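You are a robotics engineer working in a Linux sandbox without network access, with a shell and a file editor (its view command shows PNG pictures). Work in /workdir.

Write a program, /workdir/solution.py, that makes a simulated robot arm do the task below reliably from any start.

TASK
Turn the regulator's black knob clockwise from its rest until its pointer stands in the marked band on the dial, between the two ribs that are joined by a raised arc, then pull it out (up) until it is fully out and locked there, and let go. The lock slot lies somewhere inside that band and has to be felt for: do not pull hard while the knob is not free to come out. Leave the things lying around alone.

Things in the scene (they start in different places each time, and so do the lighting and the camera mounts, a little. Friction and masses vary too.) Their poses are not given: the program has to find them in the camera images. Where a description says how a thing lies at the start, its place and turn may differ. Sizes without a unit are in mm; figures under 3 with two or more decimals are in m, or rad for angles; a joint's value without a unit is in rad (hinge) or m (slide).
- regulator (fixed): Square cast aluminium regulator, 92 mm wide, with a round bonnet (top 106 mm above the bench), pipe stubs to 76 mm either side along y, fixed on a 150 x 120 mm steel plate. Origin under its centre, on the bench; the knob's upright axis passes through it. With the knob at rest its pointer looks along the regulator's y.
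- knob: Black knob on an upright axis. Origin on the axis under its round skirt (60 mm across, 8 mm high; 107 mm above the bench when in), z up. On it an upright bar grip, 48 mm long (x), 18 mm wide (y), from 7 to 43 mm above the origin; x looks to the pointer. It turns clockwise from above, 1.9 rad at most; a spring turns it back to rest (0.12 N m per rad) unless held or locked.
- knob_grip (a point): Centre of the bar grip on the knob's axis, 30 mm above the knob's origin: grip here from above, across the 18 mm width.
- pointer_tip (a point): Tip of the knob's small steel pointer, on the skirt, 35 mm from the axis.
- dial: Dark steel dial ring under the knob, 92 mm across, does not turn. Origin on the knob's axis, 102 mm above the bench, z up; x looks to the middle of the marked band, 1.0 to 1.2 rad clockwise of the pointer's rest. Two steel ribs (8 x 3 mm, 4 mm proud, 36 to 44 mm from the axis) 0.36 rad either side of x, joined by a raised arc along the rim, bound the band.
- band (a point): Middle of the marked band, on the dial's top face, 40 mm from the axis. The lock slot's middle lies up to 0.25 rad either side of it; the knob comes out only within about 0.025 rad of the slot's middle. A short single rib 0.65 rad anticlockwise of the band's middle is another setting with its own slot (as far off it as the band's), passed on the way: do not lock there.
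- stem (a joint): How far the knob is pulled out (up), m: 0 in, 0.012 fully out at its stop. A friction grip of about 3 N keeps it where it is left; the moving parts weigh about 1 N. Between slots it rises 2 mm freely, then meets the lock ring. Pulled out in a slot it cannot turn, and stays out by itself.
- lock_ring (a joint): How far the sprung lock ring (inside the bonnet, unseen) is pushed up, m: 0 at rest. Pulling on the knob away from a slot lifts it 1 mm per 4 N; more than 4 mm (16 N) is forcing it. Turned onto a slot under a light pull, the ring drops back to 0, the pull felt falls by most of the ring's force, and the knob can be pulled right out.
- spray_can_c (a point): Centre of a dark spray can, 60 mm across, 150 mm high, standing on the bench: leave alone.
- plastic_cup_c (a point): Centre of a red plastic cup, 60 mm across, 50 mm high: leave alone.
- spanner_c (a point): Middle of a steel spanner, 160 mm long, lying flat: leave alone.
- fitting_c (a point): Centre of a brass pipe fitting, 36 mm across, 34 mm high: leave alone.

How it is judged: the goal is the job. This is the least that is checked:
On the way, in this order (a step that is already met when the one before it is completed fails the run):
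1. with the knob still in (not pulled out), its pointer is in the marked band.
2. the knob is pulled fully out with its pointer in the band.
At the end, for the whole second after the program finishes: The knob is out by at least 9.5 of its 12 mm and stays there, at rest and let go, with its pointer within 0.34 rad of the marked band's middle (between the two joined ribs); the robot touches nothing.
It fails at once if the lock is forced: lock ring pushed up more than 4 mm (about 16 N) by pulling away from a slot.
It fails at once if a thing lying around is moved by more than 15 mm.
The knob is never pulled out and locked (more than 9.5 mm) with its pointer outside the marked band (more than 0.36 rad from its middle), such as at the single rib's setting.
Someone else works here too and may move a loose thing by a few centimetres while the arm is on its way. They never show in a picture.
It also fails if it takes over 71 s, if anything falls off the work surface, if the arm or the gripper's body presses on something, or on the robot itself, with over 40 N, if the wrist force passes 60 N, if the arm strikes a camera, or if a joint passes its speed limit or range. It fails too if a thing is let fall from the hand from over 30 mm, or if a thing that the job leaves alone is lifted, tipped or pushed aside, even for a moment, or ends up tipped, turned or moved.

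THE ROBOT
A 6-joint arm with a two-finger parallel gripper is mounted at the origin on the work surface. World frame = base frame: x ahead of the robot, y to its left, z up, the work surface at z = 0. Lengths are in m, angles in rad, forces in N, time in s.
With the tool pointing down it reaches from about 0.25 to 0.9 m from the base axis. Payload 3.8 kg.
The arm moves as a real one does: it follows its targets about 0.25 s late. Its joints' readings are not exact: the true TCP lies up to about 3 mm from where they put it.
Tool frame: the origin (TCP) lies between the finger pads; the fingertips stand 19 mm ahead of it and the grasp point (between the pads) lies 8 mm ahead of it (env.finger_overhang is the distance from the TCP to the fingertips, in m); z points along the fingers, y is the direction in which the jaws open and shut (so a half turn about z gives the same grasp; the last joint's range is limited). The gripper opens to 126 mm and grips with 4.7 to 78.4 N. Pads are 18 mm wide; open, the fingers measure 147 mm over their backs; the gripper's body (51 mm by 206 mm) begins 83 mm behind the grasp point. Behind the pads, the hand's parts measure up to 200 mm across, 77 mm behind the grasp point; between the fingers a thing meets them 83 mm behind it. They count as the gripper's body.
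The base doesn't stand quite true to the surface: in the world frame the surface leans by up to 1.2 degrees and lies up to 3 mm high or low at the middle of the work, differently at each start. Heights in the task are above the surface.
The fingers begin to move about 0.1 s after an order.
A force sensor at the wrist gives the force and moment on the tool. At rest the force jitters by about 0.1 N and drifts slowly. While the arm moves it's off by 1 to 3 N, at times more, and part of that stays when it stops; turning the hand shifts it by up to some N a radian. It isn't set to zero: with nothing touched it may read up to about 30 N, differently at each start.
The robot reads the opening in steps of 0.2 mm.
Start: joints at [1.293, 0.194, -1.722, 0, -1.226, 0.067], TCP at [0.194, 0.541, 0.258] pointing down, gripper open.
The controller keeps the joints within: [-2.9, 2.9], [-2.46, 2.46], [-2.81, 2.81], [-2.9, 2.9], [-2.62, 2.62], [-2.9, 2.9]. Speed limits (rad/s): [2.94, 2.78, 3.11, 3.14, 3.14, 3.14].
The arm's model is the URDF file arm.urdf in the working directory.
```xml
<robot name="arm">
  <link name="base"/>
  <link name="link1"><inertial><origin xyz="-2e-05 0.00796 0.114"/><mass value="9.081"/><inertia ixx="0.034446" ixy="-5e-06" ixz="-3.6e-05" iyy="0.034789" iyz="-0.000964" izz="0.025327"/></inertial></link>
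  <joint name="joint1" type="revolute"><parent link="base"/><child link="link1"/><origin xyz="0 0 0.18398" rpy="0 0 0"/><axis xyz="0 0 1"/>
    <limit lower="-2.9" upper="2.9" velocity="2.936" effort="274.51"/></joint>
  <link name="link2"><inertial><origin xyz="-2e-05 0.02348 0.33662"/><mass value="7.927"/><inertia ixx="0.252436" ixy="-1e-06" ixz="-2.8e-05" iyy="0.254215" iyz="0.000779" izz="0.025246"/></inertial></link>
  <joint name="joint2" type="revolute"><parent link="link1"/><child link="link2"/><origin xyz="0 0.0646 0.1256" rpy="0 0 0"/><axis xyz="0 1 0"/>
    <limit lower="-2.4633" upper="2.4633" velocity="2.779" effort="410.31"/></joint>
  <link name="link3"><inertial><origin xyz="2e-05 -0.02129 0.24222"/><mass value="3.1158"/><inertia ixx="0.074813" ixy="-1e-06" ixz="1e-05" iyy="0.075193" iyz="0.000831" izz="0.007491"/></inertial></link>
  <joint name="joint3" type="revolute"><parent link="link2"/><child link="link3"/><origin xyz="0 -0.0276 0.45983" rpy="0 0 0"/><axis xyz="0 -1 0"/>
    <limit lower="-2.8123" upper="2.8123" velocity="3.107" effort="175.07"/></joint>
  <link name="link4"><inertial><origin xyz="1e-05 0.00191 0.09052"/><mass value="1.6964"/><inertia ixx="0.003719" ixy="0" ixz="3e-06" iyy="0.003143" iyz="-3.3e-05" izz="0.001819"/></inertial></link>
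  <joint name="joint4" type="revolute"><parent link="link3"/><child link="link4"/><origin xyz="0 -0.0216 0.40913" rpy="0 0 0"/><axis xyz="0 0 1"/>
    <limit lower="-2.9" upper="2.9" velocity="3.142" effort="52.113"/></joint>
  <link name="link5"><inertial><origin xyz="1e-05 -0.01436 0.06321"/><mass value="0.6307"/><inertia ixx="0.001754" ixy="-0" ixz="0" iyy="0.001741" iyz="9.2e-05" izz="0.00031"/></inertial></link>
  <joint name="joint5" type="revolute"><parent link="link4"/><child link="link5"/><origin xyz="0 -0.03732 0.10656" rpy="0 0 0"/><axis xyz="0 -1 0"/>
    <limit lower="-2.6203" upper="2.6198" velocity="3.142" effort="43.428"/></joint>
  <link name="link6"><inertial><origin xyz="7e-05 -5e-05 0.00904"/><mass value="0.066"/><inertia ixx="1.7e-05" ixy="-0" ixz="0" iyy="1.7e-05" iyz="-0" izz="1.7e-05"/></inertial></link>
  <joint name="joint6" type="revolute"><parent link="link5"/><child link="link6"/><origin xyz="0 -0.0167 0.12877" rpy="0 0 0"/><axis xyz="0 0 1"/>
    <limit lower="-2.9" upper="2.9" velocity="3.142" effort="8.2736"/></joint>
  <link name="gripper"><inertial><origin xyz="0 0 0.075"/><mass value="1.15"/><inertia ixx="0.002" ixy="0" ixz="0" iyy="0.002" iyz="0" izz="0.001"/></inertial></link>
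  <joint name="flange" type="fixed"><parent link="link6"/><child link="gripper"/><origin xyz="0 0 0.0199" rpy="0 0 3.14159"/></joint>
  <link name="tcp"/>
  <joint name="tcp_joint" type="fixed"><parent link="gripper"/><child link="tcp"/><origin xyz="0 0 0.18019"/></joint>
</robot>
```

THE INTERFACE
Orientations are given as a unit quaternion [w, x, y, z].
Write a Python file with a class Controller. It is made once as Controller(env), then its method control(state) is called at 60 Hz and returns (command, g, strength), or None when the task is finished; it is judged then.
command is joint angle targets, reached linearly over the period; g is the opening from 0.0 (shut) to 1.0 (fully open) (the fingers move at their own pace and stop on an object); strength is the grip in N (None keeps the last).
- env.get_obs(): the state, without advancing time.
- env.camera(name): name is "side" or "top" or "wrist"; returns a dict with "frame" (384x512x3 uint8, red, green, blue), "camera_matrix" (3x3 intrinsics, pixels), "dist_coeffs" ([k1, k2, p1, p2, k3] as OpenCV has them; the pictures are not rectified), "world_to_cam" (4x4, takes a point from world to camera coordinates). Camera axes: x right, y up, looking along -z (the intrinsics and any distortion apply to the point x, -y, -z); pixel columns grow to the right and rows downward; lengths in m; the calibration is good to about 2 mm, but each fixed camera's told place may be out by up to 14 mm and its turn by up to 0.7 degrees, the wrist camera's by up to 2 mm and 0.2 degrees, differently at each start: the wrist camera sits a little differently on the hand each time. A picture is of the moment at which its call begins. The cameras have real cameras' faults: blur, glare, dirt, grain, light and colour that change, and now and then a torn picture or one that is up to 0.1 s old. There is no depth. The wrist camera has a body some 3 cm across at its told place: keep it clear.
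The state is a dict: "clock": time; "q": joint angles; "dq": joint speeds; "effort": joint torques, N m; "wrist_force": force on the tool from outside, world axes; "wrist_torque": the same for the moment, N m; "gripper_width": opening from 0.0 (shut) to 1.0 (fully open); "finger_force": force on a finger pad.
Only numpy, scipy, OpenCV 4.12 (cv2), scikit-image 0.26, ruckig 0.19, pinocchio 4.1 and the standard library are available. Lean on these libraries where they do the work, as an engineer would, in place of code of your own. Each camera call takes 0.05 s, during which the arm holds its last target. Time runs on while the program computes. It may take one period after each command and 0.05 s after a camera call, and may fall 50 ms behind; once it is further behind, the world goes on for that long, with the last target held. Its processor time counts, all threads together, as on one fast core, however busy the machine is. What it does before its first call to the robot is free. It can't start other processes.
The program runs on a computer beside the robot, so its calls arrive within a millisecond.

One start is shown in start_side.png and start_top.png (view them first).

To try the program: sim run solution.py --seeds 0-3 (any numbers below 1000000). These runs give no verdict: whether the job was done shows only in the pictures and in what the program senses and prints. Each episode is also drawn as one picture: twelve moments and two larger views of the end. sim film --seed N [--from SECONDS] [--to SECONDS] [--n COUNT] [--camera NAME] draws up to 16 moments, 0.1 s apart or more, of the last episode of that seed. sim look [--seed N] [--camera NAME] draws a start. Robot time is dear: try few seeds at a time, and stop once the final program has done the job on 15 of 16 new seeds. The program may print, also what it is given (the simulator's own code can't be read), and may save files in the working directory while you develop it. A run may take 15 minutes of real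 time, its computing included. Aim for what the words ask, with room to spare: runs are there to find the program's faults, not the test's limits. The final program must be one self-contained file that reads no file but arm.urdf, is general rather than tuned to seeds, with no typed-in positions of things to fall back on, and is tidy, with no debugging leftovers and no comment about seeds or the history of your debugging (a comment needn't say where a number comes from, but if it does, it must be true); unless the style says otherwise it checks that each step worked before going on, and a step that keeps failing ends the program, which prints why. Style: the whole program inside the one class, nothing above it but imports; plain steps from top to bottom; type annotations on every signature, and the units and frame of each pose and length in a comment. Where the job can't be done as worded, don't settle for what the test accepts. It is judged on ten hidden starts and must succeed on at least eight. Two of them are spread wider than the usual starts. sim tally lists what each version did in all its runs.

View /workdir/start_side.png

View /workdir/start_top.png

```bash
cd /workdir; ls -la; sim --help; cat arm.urdf | head -5; nproc; python -V
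```

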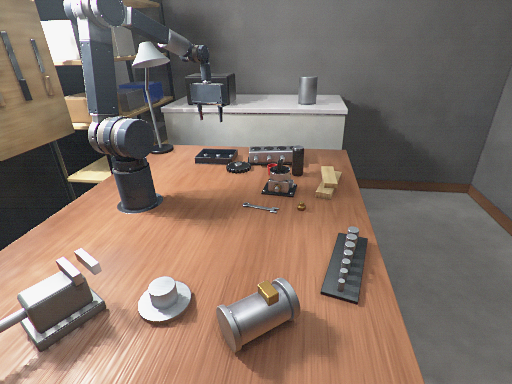

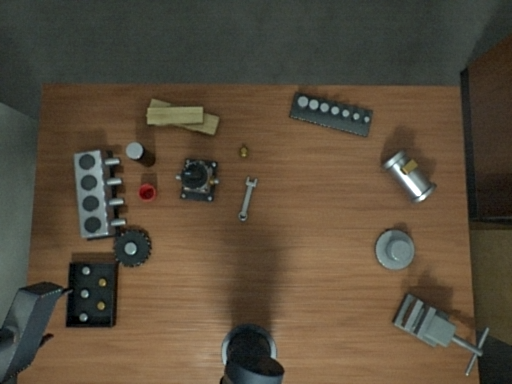

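```text
total 596
drwxr-xr-x  3 agent agent   4096 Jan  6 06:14 .
drwxr-xr-x 23 root  root    4096 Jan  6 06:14 ..
-rw-r--r--  1 agent agent   3054 Jan  1  1970 arm.urdf
drwxr-xr-x  2 agent agent   4096 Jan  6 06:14 pics
-rw-r--r--  1 agent agent 336277 Jan  1  1970 start_side.png
-rw-r--r--  1 agent agent 253171 Jan  1  1970 start_top.png
usage: sim [-h] {run,look,film,tally} ...

positional arguments:
  {run,look,film,tally}

options:
  -h, --help            show this help message and exit
<robot name="arm">
  <link name="base"/>
  <link name="link1"><inertial><origin xyz="-2e-05 0.00796 0.114"/><mass value="9.081"/><inertia ixx="0.034446" ixy="-5e-06" ixz="-3.6e-05" iyy="0.034789" iyz="-0.000964" izz="0.025327"/></inertial></link>
  <joint name="joint1" type="revolute"><parent link="base"/><child link="link1"/><origin xyz="0 0 0.18398" rpy="0 0 0"/><axis xyz="0 0 1"/>
    <limit lower="-2.9" upper="2.9" velocity="2.936" effort="274.51"/></joint>
4
Python 3.13.15
```

```bash
cd /workdir; sim run --help; sim look --help; sim film --help; ls pics; for s in 1 2 3 4 5 6 7 8; do sim look --seed $s --camera top; done; sim look --seed 1 --camera wrist; ls pics
```

```text
usage: sim run [-h] [--seeds SEEDS] [--film] program

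positional arguments:
  program

options:
  -h, --help     show this help message and exit
  --seeds SEEDS
  --film
usage: sim look [-h] [--seed SEED] [--camera CAMERA]

options:
  -h, --help       show this help message and exit
  --seed SEED
  --camera CAMERA
usage: sim film [-h] [--seed SEED] [--from START] [--to STOP] [--n N]
                [--camera CAMERA]

options:
  -h, --help       show this help message and exit
  --seed SEED
  --from START
  --to STOP
  --n N
  --camera CAMERA
picture: /workdir/pics/look_1.png
picture: /workdir/pics/look_2.png
picture: /workdir/pics/look_3.png
picture: /workdir/pics/look_4.png
picture: /workdir/pics/look_5.png
picture: /workdir/pics/look_6.png
picture: /workdir/pics/look_7.png
picture: /workdir/pics/look_8.png
picture: /workdir/pics/look_9.png
look_1.png
look_2.png
look_3.png
look_4.png
look_5.png
look_6.png
look_7.png
look_8.png
look_9.png
```

```bash
cd /workdir; python -c "
import cv2,numpy as np
I=[cv2.imread(f'pics/look_{i}.png') for i in range(1,10)]
print([i.shape for i in I])
cv2.imwrite('m.png',np.vstack([np.hstack(I[k:k+3]) for k in (0,3,6)]))"
```

View /workdir/m.png

```text
[(384, 512, 3), (384, 512, 3), (384, 512, 3), (384, 512, 3), (384, 512, 3), (384, 512, 3), (384, 512, 3), (384, 512, 3), (384, 512, 3)]
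```

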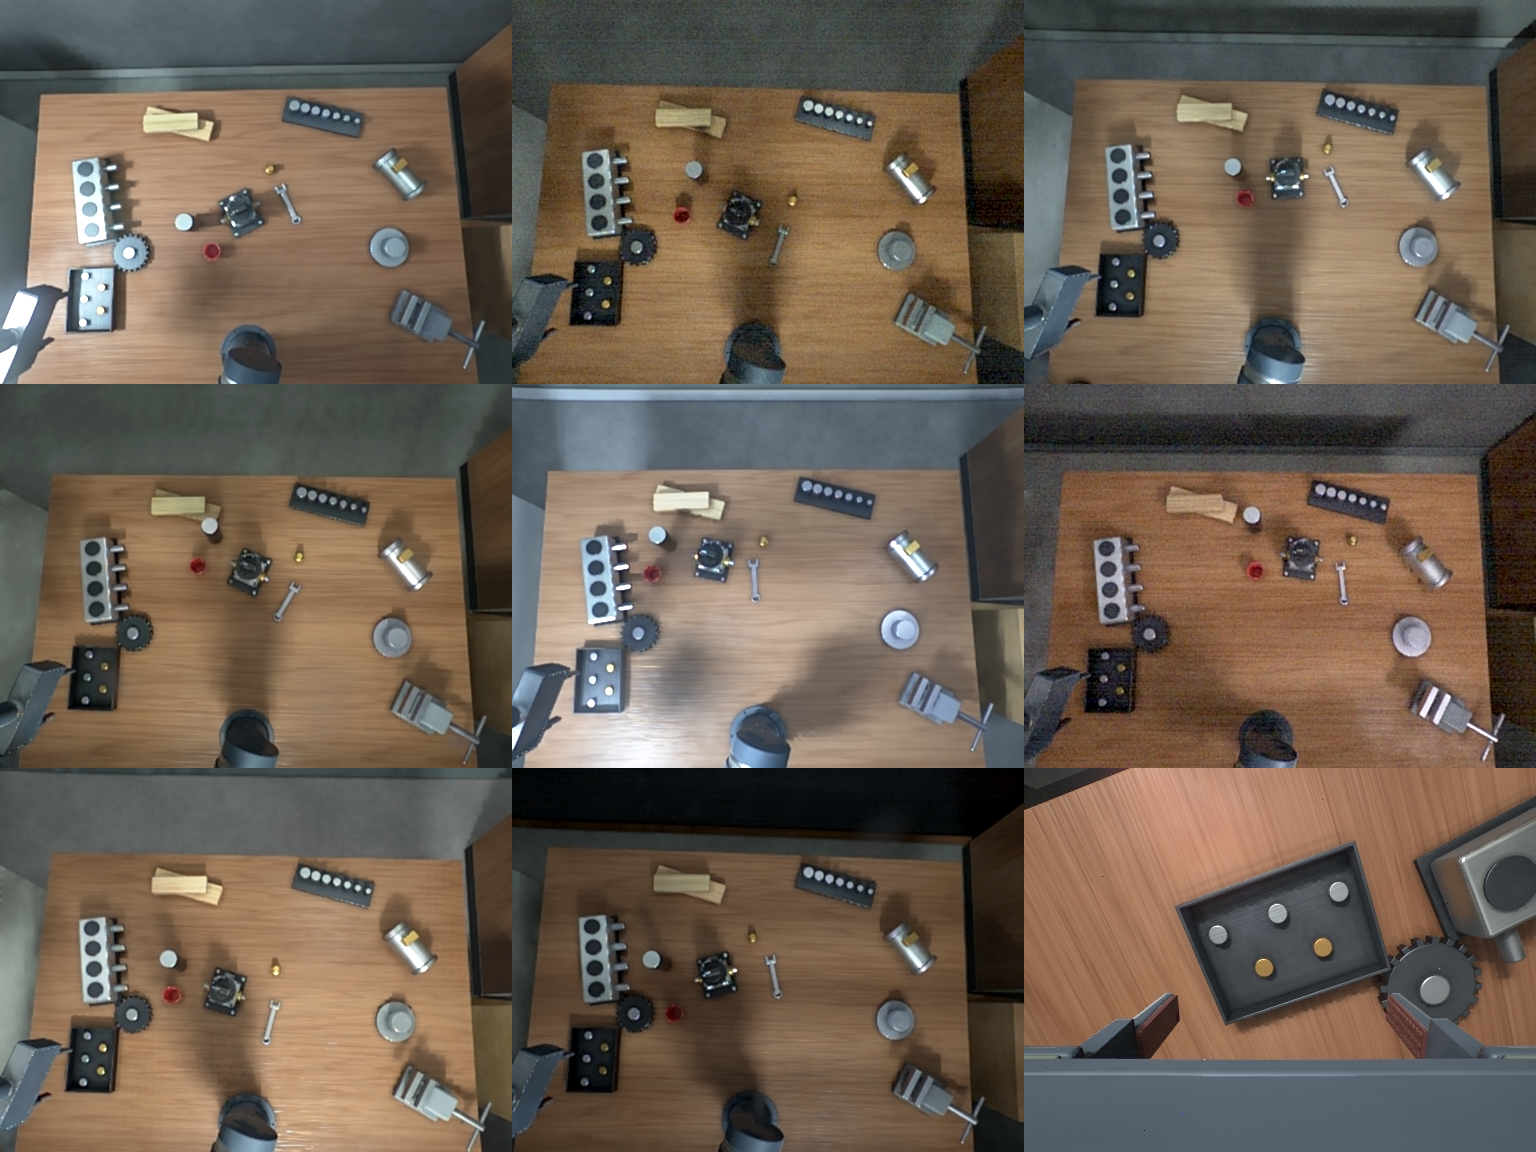

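```bash
cd /workdir; mkdir -p d; cat > probe0.py <<'E'
import numpy as np, pickle, os, time
class Controller:
    def __init__(s, env):
        s.env=env
    def control(s, st):
        d={n:s.env.camera(n) for n in ("top","side","wrist")}
        d['st']=st
        np.set_printoptions(precision=4,suppress=True)
        print(st, [a for a in dir(s.env) if not a.startswith('_')])
        for n in ("top","side","wrist"):
            print(n,{k:v for k,v in d[n].items() if k!='frame'})
        pickle.dump(d,open(f'd/p0_{time.time():.3f}.pkl','wb'))
        return None
E
sim run probe0.py --seeds 1; ls d
```

```text
seed 1: ran (1.45 s)
  peaks (forces smoothed over 0.04 s; joint_speed as a share of its limit): {'wrist_N': 0.07, 'joint_speed': 0.0}
  printed:
    {'clock': 0.0, 'q': array([ 1.2932,  0.1942, -1.7233,  0.0001, -1.2257,  0.0672]), 'dq': array([-0.0007,  0.0009,  0.009 , -0.0005,  0.0027,  0.002 ]), 'effort': array([ -0.5669, -34.0487,  34.3252,  -0.9523,   0.0347,   0.0256]), 'wrist_force': array([  1.904 , -11.8271,  -5.4052]), 'wrist_torque': array([-0.1281,  0.0469, -0.1396]), 'finger_force': 0.0, 'gripper_width': 0.9999048826886494} ['MotionError', 'camera', 'finger_overhang', 'get_obs']
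    top {'camera_matrix': array([[340.928,   0.   , 255.5  ],
           [  0.   , 340.928, 191.5  ],
           [  0.   ,   0.   ,   1.   ]]), 'dist_coeffs': array([-0.05,  0.06,  0.  ,  0.  ,  0.  ]), 'world_to_cam': array([[-0.0202, -0.9998, -0.0061, -0.0092],
           [ 0.9926, -0.0208,  0.1193, -0.5585],
           [-0.1194, -0.0037,  0.9928, -1.1987],
           [ 0.    ,  0.    ,  0.    ,  1.    ]])}
    side {'camera_matrix': array([[292.944,   0.   , 257.092],
           [  0.   , 292.984, 187.996],
           [  0.   ,   0.   ,   1.   ]]), 'dist_coeffs': array([-0.033 ,  0.0374,  0.0003, -0.0001, -0.013 ]), 'world_to_cam': array([[ 0.9902,  0.1323, -0.0449, -0.5493],
           [-0.0201,  0.4535,  0.891 , -0.0615],
           [ 0.1383, -0.8814,  0.4517, -1.2947],
           [ 0.    ,  0.    ,  0.    ,  1.    ]])}
    wrist {'camera_matrix': array([[313.736,   0.   , 259.036],
           [  0.   , 313.296, 194.924],
           [  0.   ,   0.   ,   1.   ]]), 'dist_coeffs': array([-0.0523,  0.0581, -0.0001,  0.0014, -0.0194]), 'world_to_cam': array([[ 0.9409, -0.3386,  0.0001,  0.0003],
           [ 0.3288,  0.9138, -0.2385, -0.5276],
           [ 0.0806,  0.2244,  0.9711, -0.5599],
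           [ 0.    ,  0.    ,  0.    ,  1.    ]])}
1 run
p0_1799216151.286.pkl
```

```bash
cd /workdir; cat > t0.py <<'E'
import pickle,glob,numpy as np,pinocchio as pin,cv2
np.set_printoptions(precision=4,suppress=True)
d=pickle.load(open(glob.glob('d/p0*')[0],'rb'))
m=pin.buildModelFromUrdf('arm.urdf');D=m.createData()
pin.framesForwardKinematics(m,D,d['st']['q']);T=D.oMf[m.getFrameId('tcp')].homogeneous
print(T);print(np.linalg.inv(T)@np.linalg.inv(d['wrist']['world_to_cam']))
for n in('top','side'):print(np.linalg.inv(d[n]['world_to_cam']))
def ortho(c,img,z):
    xs,ys=np.meshgrid(np.arange(0.95,0.15,-0.004),np.arange(0.7,-0.7,-0.004),indexing='ij')
    P=np.stack([xs,ys,xs*0+z],-1).reshape(-1,3)@c['world_to_cam'][:3,:3].T+c['world_to_cam'][:3,3]
    uv=cv2.projectPoints(P*[1,-1,-1],np.zeros(3),np.zeros(3),c['camera_matrix'],c['dist_coeffs'])[0].reshape(*xs.shape,2).astype('f4')
    return cv2.remap(img,uv,None,cv2.INTER_LINEAR)
out=[]
for f in [f'pics/look_{i}.png' for i in range(1,9)]+['start_top.png']:
    o=ortho(d['top'],cv2.imread(f),0.03)
    b=cv2.GaussianBlur(o.astype('f4'),(0,0),1.2)+4
    w=np.log(b[...,2]/b[...,0]); w/=np.median(w)
    out.append(np.hstack([o,np.repeat(np.clip(w*128+50,0,255).astype('u1')[...,None],3,2)]))
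out.append(out[0]*0)
cv2.imwrite('m.png',np.vstack([np.hstack(out[k:k+2]) for k in range(0,10,2)]))
E
python t0.py
```

View /workdir/m.png

```text
[[ 0.338   0.9411 -0.0005  0.1942]
 [ 0.9411 -0.338  -0.0015  0.5407]
 [-0.0016  0.     -1.      0.2567]
 [ 0.      0.      0.      1.    ]]
[[-0.0006  0.9715  0.2369  0.0711]
 [ 1.      0.0006  0.0001  0.0001]
 [-0.0001  0.2369 -0.9715 -0.1614]
 [ 0.      0.      0.      1.    ]]
[[-0.0202  0.9926 -0.1194  0.4111]
 [-0.9998 -0.0208 -0.0037 -0.0252]
 [-0.0061  0.1193  0.9928  1.2567]
 [ 0.      0.      0.      1.    ]]
[[ 0.9902 -0.0201  0.1383  0.7217]
 [ 0.1323  0.4535 -0.8814 -1.0405]
 [-0.0449  0.891   0.4517  0.615 ]
 [ 0.      0.      0.      1.    ]]
```

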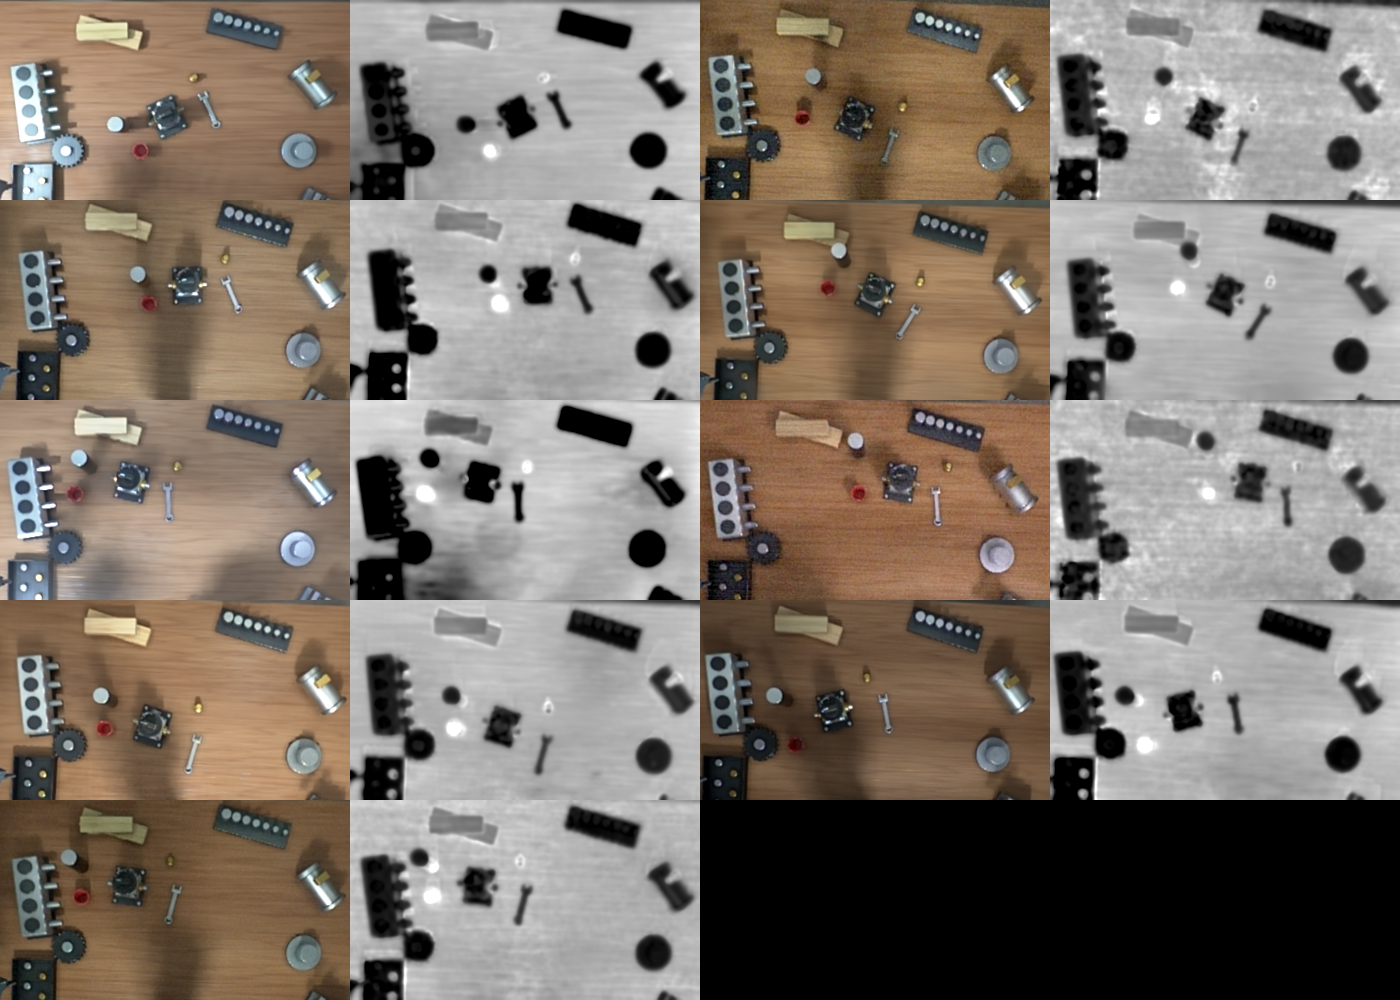

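```bash
cd /workdir; cat > base.txt <<'E'
import numpy as np, pickle, time, cv2, pinocchio as pin
class Base:
    def __init__(s, env):
        s.env=env; s.m=pin.buildModelFromUrdf('arm.urdf'); s.D=s.m.createData(); s.f=s.m.getFrameId('tcp')
        s.g=1.0; s.N=20.; s.gen=s.run(); s.q=None
    def control(s, st):
        s.st=st
        if s.q is None: s.q=st['q'].copy()
        try: next(s.gen)
        except StopIteration: return None
        return s.q,s.g,s.N
    def fk(s,q):
        pin.framesForwardKinematics(s.m,s.D,q); return s.D.oMf[s.f].homogeneous.copy()
    def pose(s,p,yaw):
        T=np.eye(4);c,n=np.cos(yaw),np.sin(yaw);T[:3,:3]=[[c,n,0],[n,-c,0],[0,0,-1]];T[:3,3]=p;return T
    def ik(s,T,q):
        q=q.copy()
        for i in range(50):
            C=s.fk(q);e=np.r_[T[:3,3]-C[:3,3],pin.log3(T[:3,:3]@C[:3,:3].T)]
            if abs(e).max()<1e-6:break
            J=pin.computeFrameJacobian(s.m,s.D,q,s.f,pin.LOCAL_WORLD_ALIGNED)
            q+=np.linalg.solve(J.T@J+1e-6*np.eye(6),J.T@e)
        return q
    def move(s,p,yaw,t):
        C=s.fk(s.q);p0=C[:3,3];y0=s.q[0]-s.q[5];y1=np.arctan2(C[1,0],C[0,0]);y0=y1+round((y0-y1)/2/np.pi)*2*np.pi
        n=int(t*60)
        for i in range(1,n+1):
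            u=i/n;u=u**3*(10-15*u+6*u*u)
            s.q=s.ik(s.pose(p0+(np.array(p)-p0)*u,y0+(yaw-y0)*u),s.q);yield
    def wait(s,t):
        for i in range(int(t*60)):yield
    def ortho(s,c,xs,ys,z):
        P=np.stack([xs,ys,xs*0+z],-1).reshape(-1,3)@c['world_to_cam'][:3,:3].T+c['world_to_cam'][:3,3]
        uv=cv2.projectPoints(P*[1,-1,-1],np.zeros(3),np.zeros(3),c['camera_matrix'],c['dist_coeffs'])[0].reshape(*xs.shape,2).astype('f4')
        return cv2.remap(c['frame'],uv,None,cv2.INTER_LINEAR)
    def coarse(s,c):
        xs,ys=np.meshgrid(np.arange(0.15,0.95,0.005),np.arange(-0.7,0.7,0.005),indexing='ij')
        b=cv2.GaussianBlur(s.ortho(c,xs,ys,0.03).astype('f4'),(0,0),1)+4
        w=np.log(b[...,0]/b[...,2]);w=np.clip((1-w/np.median(w))/0.6,0,1).astype('f4')
        a,bb=np.meshgrid(np.arange(-24,25)*.005,np.arange(-24,25)*.005,indexing='ij')
        R=[]
        for t in np.arange(0,np.pi,np.pi/18):
            u=abs(a*np.cos(t)+bb*np.sin(t));v=abs(-a*np.sin(t)+bb*np.cos(t))
            d=np.maximum(u-.075,v-.06);i=(d<0)&(d>-.025);o=(d>0.003)&(d<.025)
            R.append(cv2.filter2D(w,-1,(i/i.sum()-o/o.sum()).astype('f4')))
        R=np.array(R);M=R.max(0);M2=M+ (M-R.mean(0))*2;out=[]
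        for k in range(4):
            i=np.unravel_index(M2.argmax(),M.shape);out.append((xs[i],ys[i],R[:,i[0],i[1]].argmax()*np.pi/18,M[i],M2[i]))
            M2[np.hypot(xs-xs[i],ys-ys[i])<.1]=-1
        return np.array(out)
E
cat base.txt > probe1.py; cat >> probe1.py <<'E'
class Controller(Base):
    def run(s):
        np.set_printoptions(precision=3,suppress=True)
        d={'top':s.env.camera('top'),'w':[]}
        c=s.coarse(d['top']);print(c);x,y=c[0,:2];d['c']=c
        for (dx,dy,z,yaw,t) in [(0,0,.26,np.pi/2,2.5),(0,-.03,.2,np.pi/2,1),(-.03,0,.2,0.3,1.5),(0,0,.2,0.3,.7),(0,0,.2,-1,1.5)]:
            yield from s.move([x+dx,y+dy,z],yaw,t);yield from s.wait(.6)
            d['w'].append((s.st['q'].copy(),[s.env.camera('wrist') for k in range(2)]))
            print(s.fk(s.st['q'])[:3,3]-s.fk(s.q)[:3,3],s.st['wrist_force'])
        pickle.dump(d,open(f'd/p1_{x:.3f}_{y:.3f}.pkl','wb'))
E
cat > t1.py <<'E'
exec(open('base.txt').read())
import glob
np.set_printoptions(precision=3,suppress=True)
d=pickle.load(open(glob.glob('d/p0*')[0],'rb'));B=Base.__new__(Base)
for f in [f'pics/look_{i}.png' for i in range(1,9)]+['start_top.png']:
    c=dict(d['top']);c['frame']=cv2.imread(f)[...,::-1].copy();print(B.coarse(c)[:3].ravel())
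E
python t1.py
```

```text
[ 0.85  -0.205  1.396  0.637  1.135  0.82  -0.345  1.396  0.66   1.128
  0.485  0.035  0.524  0.731  1.05 ]
[ 0.475  0.08   2.793  0.76   1.171  0.81  -0.345  1.396  0.625  1.088
  0.85  -0.21   1.222  0.595  1.035]
[ 0.83  -0.385  1.222  0.69   1.195  0.61  -0.045  0.     0.737  1.123
  0.87  -0.245  1.396  0.605  1.115]
[ 0.835 -0.235  1.396  0.564  1.066  0.575  0.     2.618  0.74   1.059
  0.8   -0.365  1.222  0.588  0.999]
[ 0.865 -0.205  1.396  0.666  1.22   0.825 -0.35   1.222  0.69   1.175
  0.62   0.17   2.967  0.659  0.998]
[ 0.62  -0.1    2.967  0.78   1.207  0.815 -0.35   1.222  0.584  0.981
  0.85  -0.215  1.396  0.566  0.976]
[ 0.445  0.095  2.793  0.774  1.195  0.81  -0.385  1.222  0.603  1.014
  0.85  -0.245  1.396  0.567  0.987]
[ 0.505  0.165  0.175  0.775  1.174  0.855 -0.21   1.222  0.603  1.057
  0.81  -0.345  1.222  0.619  1.045]
[ 0.605  0.185  2.967  0.759  1.11   0.825 -0.38   1.396  0.646  1.103
  0.865 -0.235  1.396  0.62   1.099]
```

```bash
cd /workdir; python - <<'E'
s=open('base.txt').read()
a=s.index("            u=abs(a*np");b=s.index("        for k in range(4)")
s=s[:a]+'''            u=a*np.cos(t)+bb*np.sin(t);v=-a*np.sin(t)+bb*np.cos(t)
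            d=np.maximum(abs(u)-.075,abs(v)-.06);o=(d>0.005)&(d<.03)
            f=lambda m:cv2.filter2D(w,-1,(m/m.sum()).astype('f4'))
            R.append(.5*f(d<0)+.5*f((d<0)&(np.hypot(u,v)>.075))-np.max([f(o&m) for m in(u>.075,u<-.075,v>.06,v<-.06)],0))
        R=np.array(R);M=R.max(0);M2=M.copy();out=[]
'''+s[b:]
open('base.txt','w').write(s)
p=open('probe1.py').read();open('probe1.py','w').write(s+p[p.index('class Controller'):])
E
python t1.py
```

```text
[ 0.48   0.035  0.524  0.705  0.705  0.345 -0.48   1.92   0.51   0.51
  0.185 -0.555  0.349  0.384  0.384]
[ 0.475  0.08   2.618  0.727  0.727  0.33  -0.46   2.094  0.496  0.496
  0.59  -0.54   1.222  0.404  0.404]
[ 0.61  -0.05   0.     0.752  0.752  0.345 -0.5    2.094  0.518  0.518
  0.605 -0.585  1.222  0.342  0.342]
[ 0.575  0.     2.618  0.687  0.687  0.325 -0.49   1.745  0.501  0.501
  0.58  -0.565  1.222  0.376  0.376]
[ 0.625  0.18   2.967  0.625  0.625  0.355 -0.485  2.443  0.488  0.488
  0.175 -0.545  0.524  0.484  0.484]
[ 0.62  -0.1    2.967  0.778  0.778  0.32  -0.495  0.698  0.489  0.489
  0.59  -0.55   0.175  0.358  0.358]
[ 0.445  0.09   2.793  0.779  0.779  0.33  -0.5    1.396  0.511  0.511
  0.59  -0.585  1.222  0.371  0.371]
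[ 0.505  0.165  0.175  0.8    0.8    0.325 -0.46   2.269  0.523  0.523
  0.585 -0.54   1.222  0.364  0.364]
[ 0.605  0.19   2.967  0.757  0.757  0.335 -0.5    2.094  0.498  0.498
  0.525 -0.03   2.967  0.339  0.339]
```

```bash
cd /workdir; sim run probe1.py --seeds 1-2; python -c "
import cv2,numpy as np,pickle,glob
R=[]
for f in sorted(glob.glob('d/p1*')):
    d=pickle.load(open(f,'rb'));R.append(np.vstack([w[1][0]['frame'] for w in d['w'][:4]]))
cv2.imwrite('m.png',np.hstack(R)[...,::-1])"
```

View /workdir/m.png

```text
seed 1: ran (12.21 s, 0.16 s of it while the program computed)
  peaks (forces smoothed over 0.04 s; joint_speed as a share of its limit): {'wrist_N': 0.81, 'joint_speed': 0.5}
  printed:
    [[ 0.48   0.035  0.524  0.705  0.705]
     [ 0.345 -0.48   1.92   0.51   0.51 ]
     [ 0.185 -0.555  0.349  0.384  0.384]
     [ 0.53  -0.17   0.524  0.374  0.374]]
    [0. 0. 0.] [  2.168 -11.162  -5.576]
    [0. 0. 0.] [  2.092 -11.295  -5.371]
    [ 0. -0. -0.] [  0.872 -12.221  -5.472]
    [0. 0. 0.] [  0.793 -11.837  -5.333]
    [ 0.  0. -0.] [  0.006 -10.755  -5.481]
seed 2: ran (12.17 s, 0.12 s of it while the program computed)
  peaks (forces smoothed over 0.04 s; joint_speed as a share of its limit): {'wrist_N': 0.85, 'joint_speed': 0.5}
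  printed:
    [[ 0.49   0.06   2.793  0.775  0.775]
     [ 0.165 -0.585  2.094  0.529  0.529]
     [ 0.36  -0.5    2.094  0.506  0.506]
     [ 0.625 -0.57   1.222  0.389  0.389]]
    [-0.  0. -0.] [ -0.512  -4.619 -18.001]
    [0. 0. 0.] [ -0.229  -4.55  -17.777]
    [ 0. -0. -0.] [ -0.762  -5.007 -18.082]
    [0.001 0.    0.   ] [ -0.713  -5.058 -18.09 ]
    [ 0.  0. -0.] [ -1.246  -4.881 -18.048]
seed 1 drawn, picture: /workdir/pics/film_3_1.png
seed 2 drawn, picture: /workdir/pics/film_3_2.png
2 run
```

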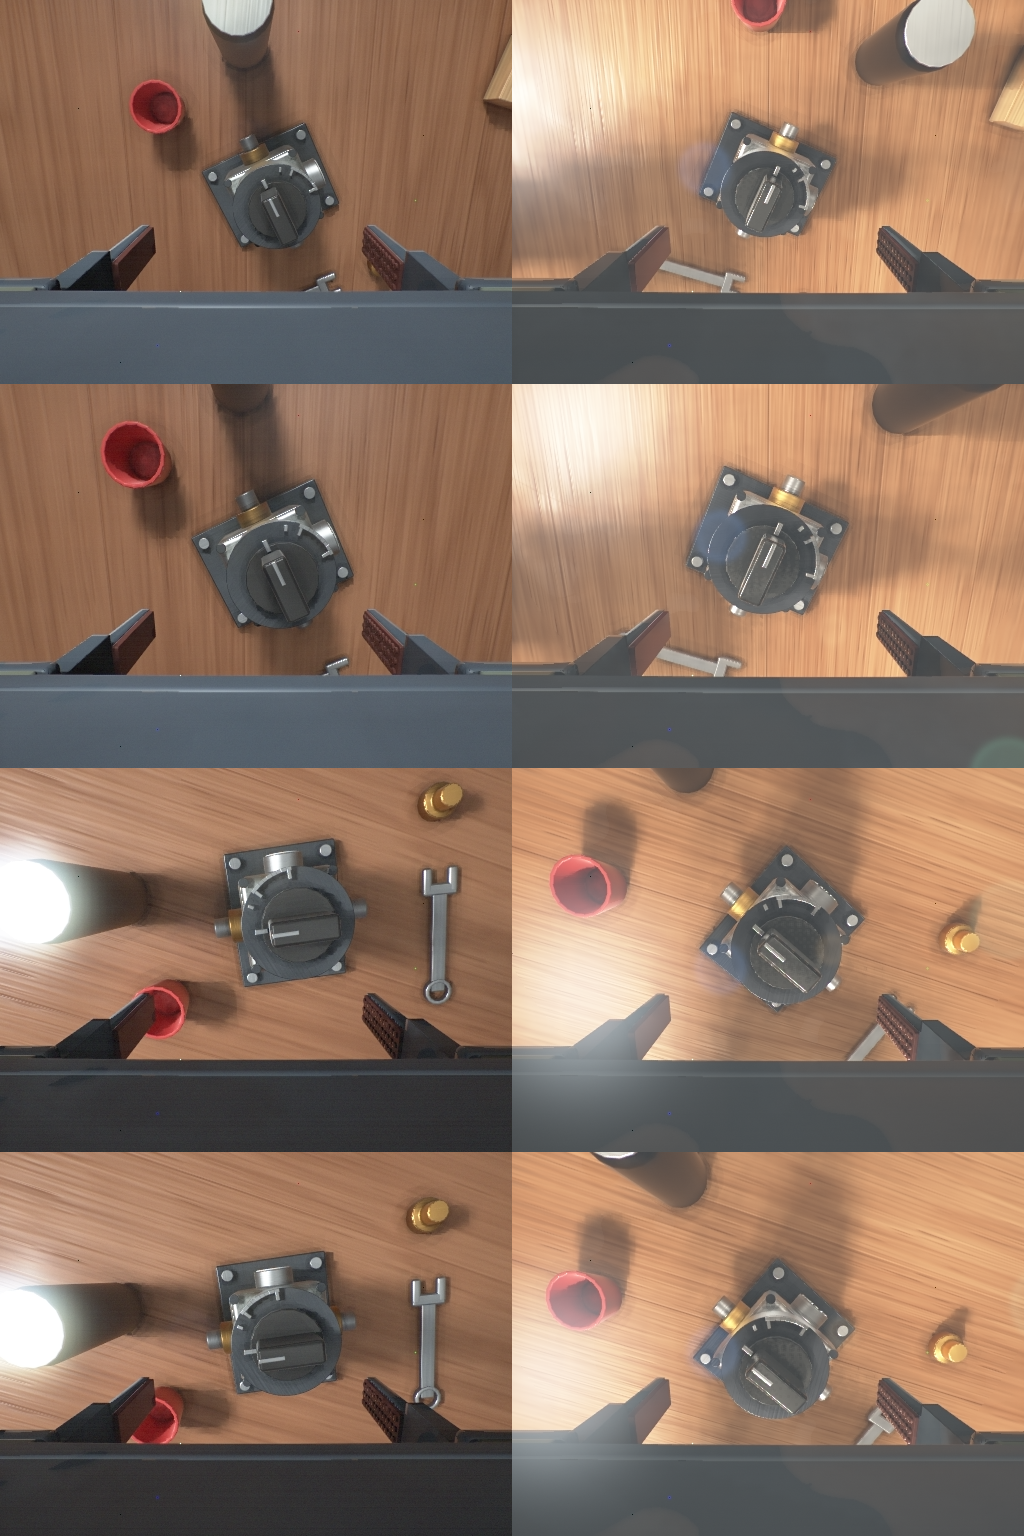

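```bash
cd /workdir; cat > t2.py <<'E'
exec(open('base.txt').read())
import glob
B=Base.__new__(Base);R=[]
for f in sorted(glob.glob('d/p1*')):
    d=pickle.load(open(f,'rb'));x,y=d['c'][0,:2]
    xs,ys=np.meshgrid(x-np.arange(-.08,.08,.00033),y-np.arange(-.08,.08,.00033),indexing='ij')
    R.append(np.vstack([B.ortho(w[1][0],xs,ys,.106) for w in [d['w'][k] for k in (1,2,4)]]))
cv2.imwrite('m.png',(255*(np.hstack(R)[...,::-1]/255)**.8).astype('u1'))
E
python t2.py
```

View /workdir/m.png

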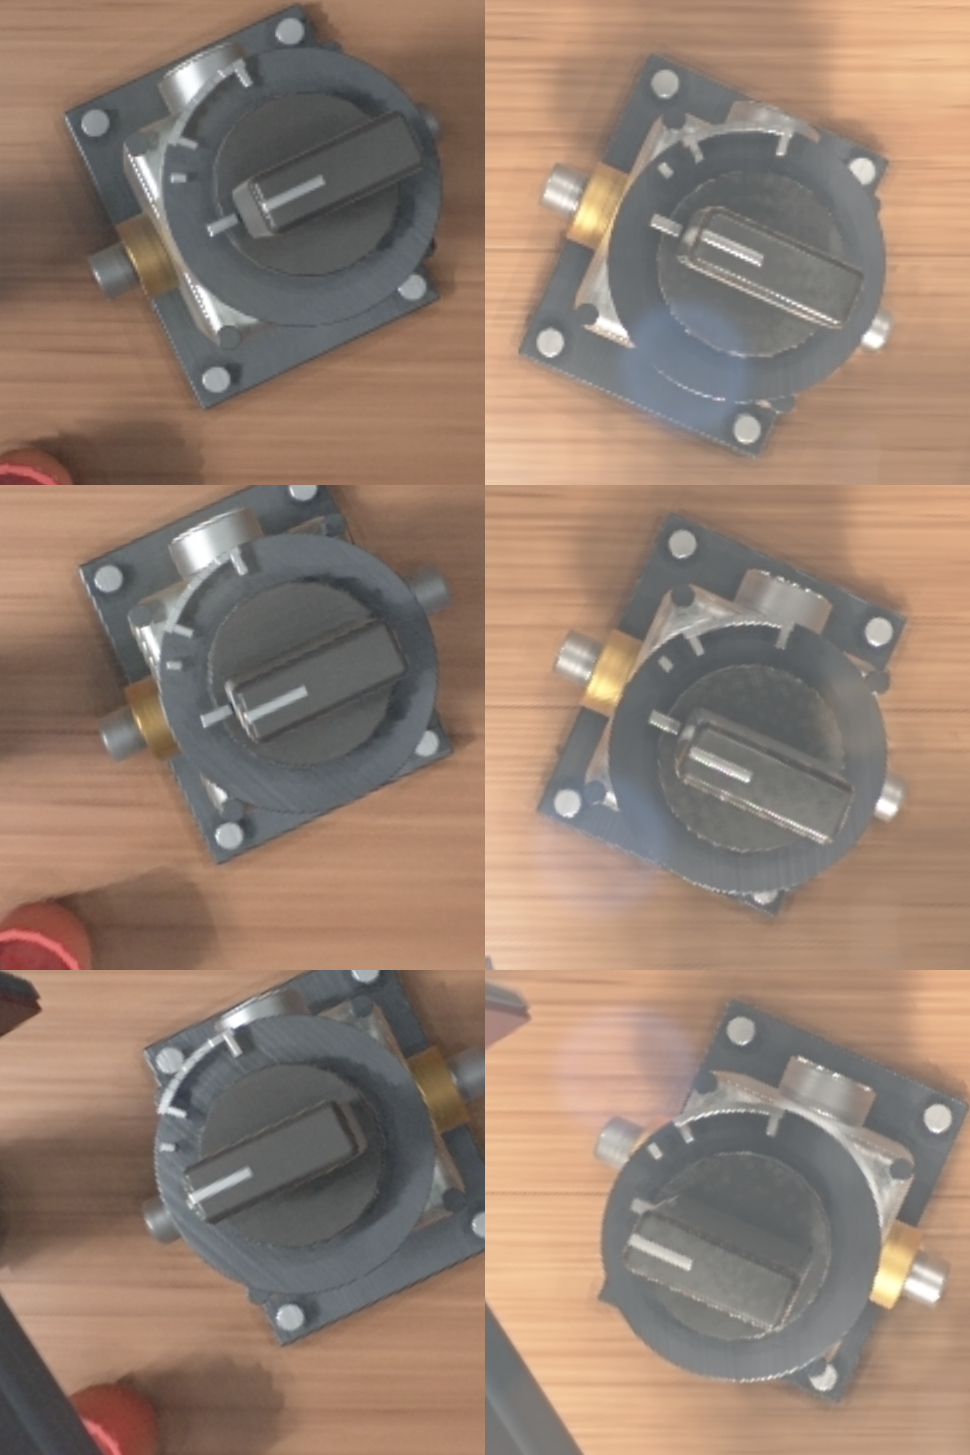

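```bash
cd /workdir; cat > vis.py <<'E'
import cv2, numpy as np
from scipy.optimize import least_squares
from scipy.spatial.transform import Rotation
from scipy.ndimage import gaussian_filter1d
class V:
    PZ=0.008
    def project(self, view, points):
        cam = (points @ view["world_to_cam"][:3, :3].T + view["world_to_cam"][:3, 3]) * [1, -1, -1]
        k = view["camera_matrix"]
        return cam[..., :2] / cam[..., 2:] * [k[0, 0], k[1, 1]] + k[:2, 2]
    def sample(self, view, points):
        return cv2.remap(view["image"], self.project(view, points).astype(np.float32), None, cv2.INTER_LINEAR, borderMode=cv2.BORDER_REPLICATE)
    def prep(self, shots):
        v=dict(shots[-1]); im=np.median([s['frame'] for s in shots],axis=0).astype(np.float32)
        v['image']=cv2.undistort(im,v['camera_matrix'],v['dist_coeffs']); return v
    def place(self, fit, pts):
        R=Rotation.from_euler('zxy',fit[3:6]).as_matrix()
        return (pts-[0,0,.137])@R.T+fit[:3]
    def radial(self,a,r0,r1,z,n):
        r=np.linspace(r0,r1,n)
        return np.c_[r*np.cos(a),r*np.sin(a),r*0+z],np.tile([-np.sin(a),np.cos(a),0],(n,1))
    def model(self,band):
        F={}
        t=np.linspace(-.92,.92,14);o=np.ones(14);z=o*self.PZ
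        F['plate']=(np.vstack([np.c_[s*.06*o,t*.075,z] for s in(1,-1)]+[np.c_[t*.06,s*.075*o,z] for s in(1,-1)]),np.repeat([[1,0,0],[-1,0,0],[0,1,0],[0,-1,0]],14,0))
        a=np.linspace(0,2*np.pi,60,endpoint=False);n=np.c_[np.cos(a),np.sin(a),a*0]
        F['dial']=(n*.046+[0,0,.102],n)
        F['skirt']=(n*.03+[0,0,.115],n)
        F['line']=self.radial(0,.005,.019,.150,8)
        F['pointer']=self.radial(0,.029,.034,.115,4)
        for k,(d,r0,r1) in enumerate([(.36,.037,.042),(-.36,.037,.042),(.65,.040,.043)]):
            F[f'rib{k}']=self.radial(-band+d,r0,r1,.106,3)
        return F
    def shifted(self,v,fit):
        W=v['world_to_cam'].copy();W[:2,3]+=fit[6:8];return {**v,'world_to_cam':W}
    def measure(self,v,fit,name,p,n,reach):
        st=.00025;m=int(reach/st);pad=12;s=np.arange(-m-pad,m+pad+1)*st
        t=np.cross(n,[0,0,1]);line=p[:,None]+s[None,:,None]*n[:,None]
        v=self.shifted(v,fit)
        prof=np.mean([self.sample(v,self.place(fit,line+k*t[:,None])) for k in(-.001,0,.001)],0)
        if name=='plate': r=gaussian_filter1d(prof[...,0]-prof[...,2],4,order=1,axis=1)*8
        elif name in('dial','skirt'): r=np.linalg.norm(gaussian_filter1d(prof,2,order=1,axis=1),axis=2)*4
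        else: r=-gaussian_filter1d(prof.mean(2),5,order=2,axis=1)*50
        r=r[:,pad:-pad];i=r.argmax(1);k=r.max(1);off=s[pad+i]
        ok=(i>0)&(i<2*m)&(k>3)
        uv=self.project(v,self.place(fit,p+off[:,None]*n))
        tt=self.project(v,self.place(fit,p+off[:,None]*n+.001*t))-uv
        nn=np.c_[-tt[:,1],tt[:,0]]/np.linalg.norm(tt,axis=1)[:,None]
        return p[ok],uv[ok],nn[ok],off[ok],k[ok]
    def refine(self,views,fit,names,reach):
        F=self.model(1.1);M=[]
        for v in views:
            M.append([np.concatenate(x) for x in zip(*[self.measure(v,fit,k,*F[k],reach) for k in names])])
        def res(f):
            return np.concatenate([((self.project(self.shifted(v,f),self.place(f,m[0]))-m[1])*m[2]).sum(1) for v,m in zip(views,M)]+[[(f[2]-.137)/.008],f[4:6]/.015,f[6:8]/.002])
        r=least_squares(res,fit,loss='cauchy',f_scale=.7,x_scale=[.001]*3+[.01]*3+[.001]*2,max_nfev=20)
        return r.x,r.fun
E
cat > t3.py <<'E'
from vis import *
import pickle,glob,time
np.set_printoptions(precision=4,suppress=True,linewidth=150)
B=V();R=[]
for f in sorted(glob.glob('d/p1*')):
    d=pickle.load(open(f,'rb'));x,y,a=d['c'][0,:3];a=(a+np.pi/2)%np.pi
    vs=[B.prep(w[1]) for w in d['w']]
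    fit=np.array([x,y,.137,a,0,0,0,0]);t=time.time()
    for names,r in[(['plate'],.025),(['plate'],.012),(['plate'],.005),(['plate','dial'],.004)]+[(['plate','dial','skirt','line','pointer'],.002)]*2:
        fit,e=B.refine(vs,fit,names,r);print(fit,(abs(e)<1).mean(),len(e))
    print(time.time()-t)
    F=B.model(1.1)
    for k in F:
        m=[B.measure(v,fit,k,*F[k],.002 if 'rib' not in k else .005) for v in vs]
        print(k,[f"{np.median(x[3])*1e3:.2f}/{np.median(x[4]):.0f}/{len(x[3])}" for x in m])
    row=[]
    for v in [vs[1],vs[2],vs[4]]:
        c=B.project(v,fit[:3]-[0,0,.08]).astype(int)-100
        im=cv2.warpAffine(v['image'],np.array([[2.5,0,-c[0]*2.5],[0,2.5,-c[1]*2.5]]),(500,500),flags=cv2.INTER_CUBIC).clip(0,255).astype('u1')
        for k in F:
            for u in B.project(B.shifted(v,fit),B.place(fit,F[k][0])): cv2.circle(im,tuple(np.round((u-c)*2.5).astype(int).tolist()),1,(0,255,0),-1)
        row.append(im)
    R.append(np.hstack(row))
cv2.imwrite('m.png',np.vstack(R)[...,::-1])
E
python t3.py
```

View /workdir/m.png

```text
[ 0.4924  0.0307  0.1406  2.0168 -0.0074  0.003  -0.0008 -0.0006] 0.5742574257425742 202
[ 0.4911  0.0305  0.1384  2.0128  0.0003  0.0033 -0.0009 -0.0008] 0.7926829268292683 164
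[ 0.4902  0.0321  0.1384  2.0124  0.0009  0.0027 -0.0009 -0.0008] 0.9047619047619048 147
[ 0.4905  0.0309  0.1383  2.012   0.0097  0.0042 -0.0009 -0.0009] 0.5155807365439093 353
[ 0.4906  0.031   0.1384  2.0109  0.0091  0.0056 -0.001  -0.0007] 0.6103896103896104 462
[ 0.4906  0.0313  0.1383  2.0106  0.0066  0.005  -0.0011 -0.0007] 0.6271929824561403 456
0.6446058750152588
plate ['0.00/22/25', '0.25/25/26', '0.00/30/24', '0.00/29/17', '0.00/28/32']
dial ['0.12/13/34', '-0.25/18/29', '0.00/13/37', '-0.38/13/32', '-0.25/10/32']
skirt ['-0.25/28/28', '0.25/56/26', '0.25/12/24', '-0.38/14/30', '0.25/10/29']
line ['nan/nan/0', 'nan/nan/0', '-1.50/16/1', '-1.75/4/1', '-1.00/36/5']
pointer ['nan/nan/0', '0.00/6/2', 'nan/nan/0', '-1.13/7/4', '-1.00/35/4']
rib0 ['0.50/50/3', '-2.12/49/2', '-3.00/6/1', '0.25/9/3', '4.50/3/1']
rib1 ['0.25/15/2', '1.38/17/2', '0.25/18/2', '3.00/12/1', '-1.00/32/3']
rib2 ['-0.50/6/3', '3.00/9/3', '-2.75/10/3', 'nan/nan/0', 'nan/nan/0']
[ 0.4827  0.0558  0.1405  1.1525  0.0028  0.0007  0.0013 -0.0009] 0.706766917293233 266
[ 0.4822  0.0556  0.1387  1.1514  0.008  -0.0008  0.0013 -0.0012] 0.8048780487804879 246
[ 0.4821  0.0559  0.1386  1.1521  0.0063 -0.0019  0.0013 -0.0012] 0.9124423963133641 217
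[ 0.4818  0.0544  0.1403  1.151   0.0177 -0.0044  0.0013 -0.0014] 0.8495934959349594 492
[ 0.4819  0.0545  0.1398  1.1527  0.015  -0.0038  0.0011 -0.0012] 0.7629533678756477 772
[ 0.4819  0.0545  0.1394  1.153   0.0142 -0.0037  0.0011 -0.0012] 0.7280701754385965 798
0.4385337829589844
plate ['0.00/17/42', '0.00/20/41', '-0.25/19/43', '-0.25/19/35', '-0.25/18/39']
dial ['0.12/50/54', '0.25/49/51', '0.25/36/56', '0.00/31/58', '0.25/64/55']
skirt ['0.00/16/51', '-0.50/18/55', '-0.25/17/55', '0.62/15/42', '-0.25/17/56']
line ['0.88/86/8', '0.75/76/8', '0.38/82/8', '0.25/102/8', '-0.38/75/8']
pointer ['1.50/72/4', '1.00/61/4', '1.13/59/4', '1.25/66/4', '-0.62/40/4']
rib0 ['0.75/56/3', '0.75/52/3', '1.00/51/3', '1.25/50/3', '1.50/50/3']
rib1 ['0.75/47/3', '0.75/61/3', '0.75/39/3', '0.50/37/3', '1.50/42/3']
rib2 ['1.00/77/3', '0.75/67/3', '1.25/48/3', '1.50/73/3', '1.50/78/3']
numpy/_core/fromnumeric.py:3860: RuntimeWarning: Mean of empty slice.
  return _methods._mean(a, axis=axis, dtype=dtype,
numpy/_core/_methods.py:144: RuntimeWarning: invalid value encountered in scalar divide
  ret = ret.dtype.type(ret / rcount)
numpy/_core/_methods.py:144: RuntimeWarning: invalid value encountered in divide
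  ret = ret.dtype.type(ret / rcount)
```

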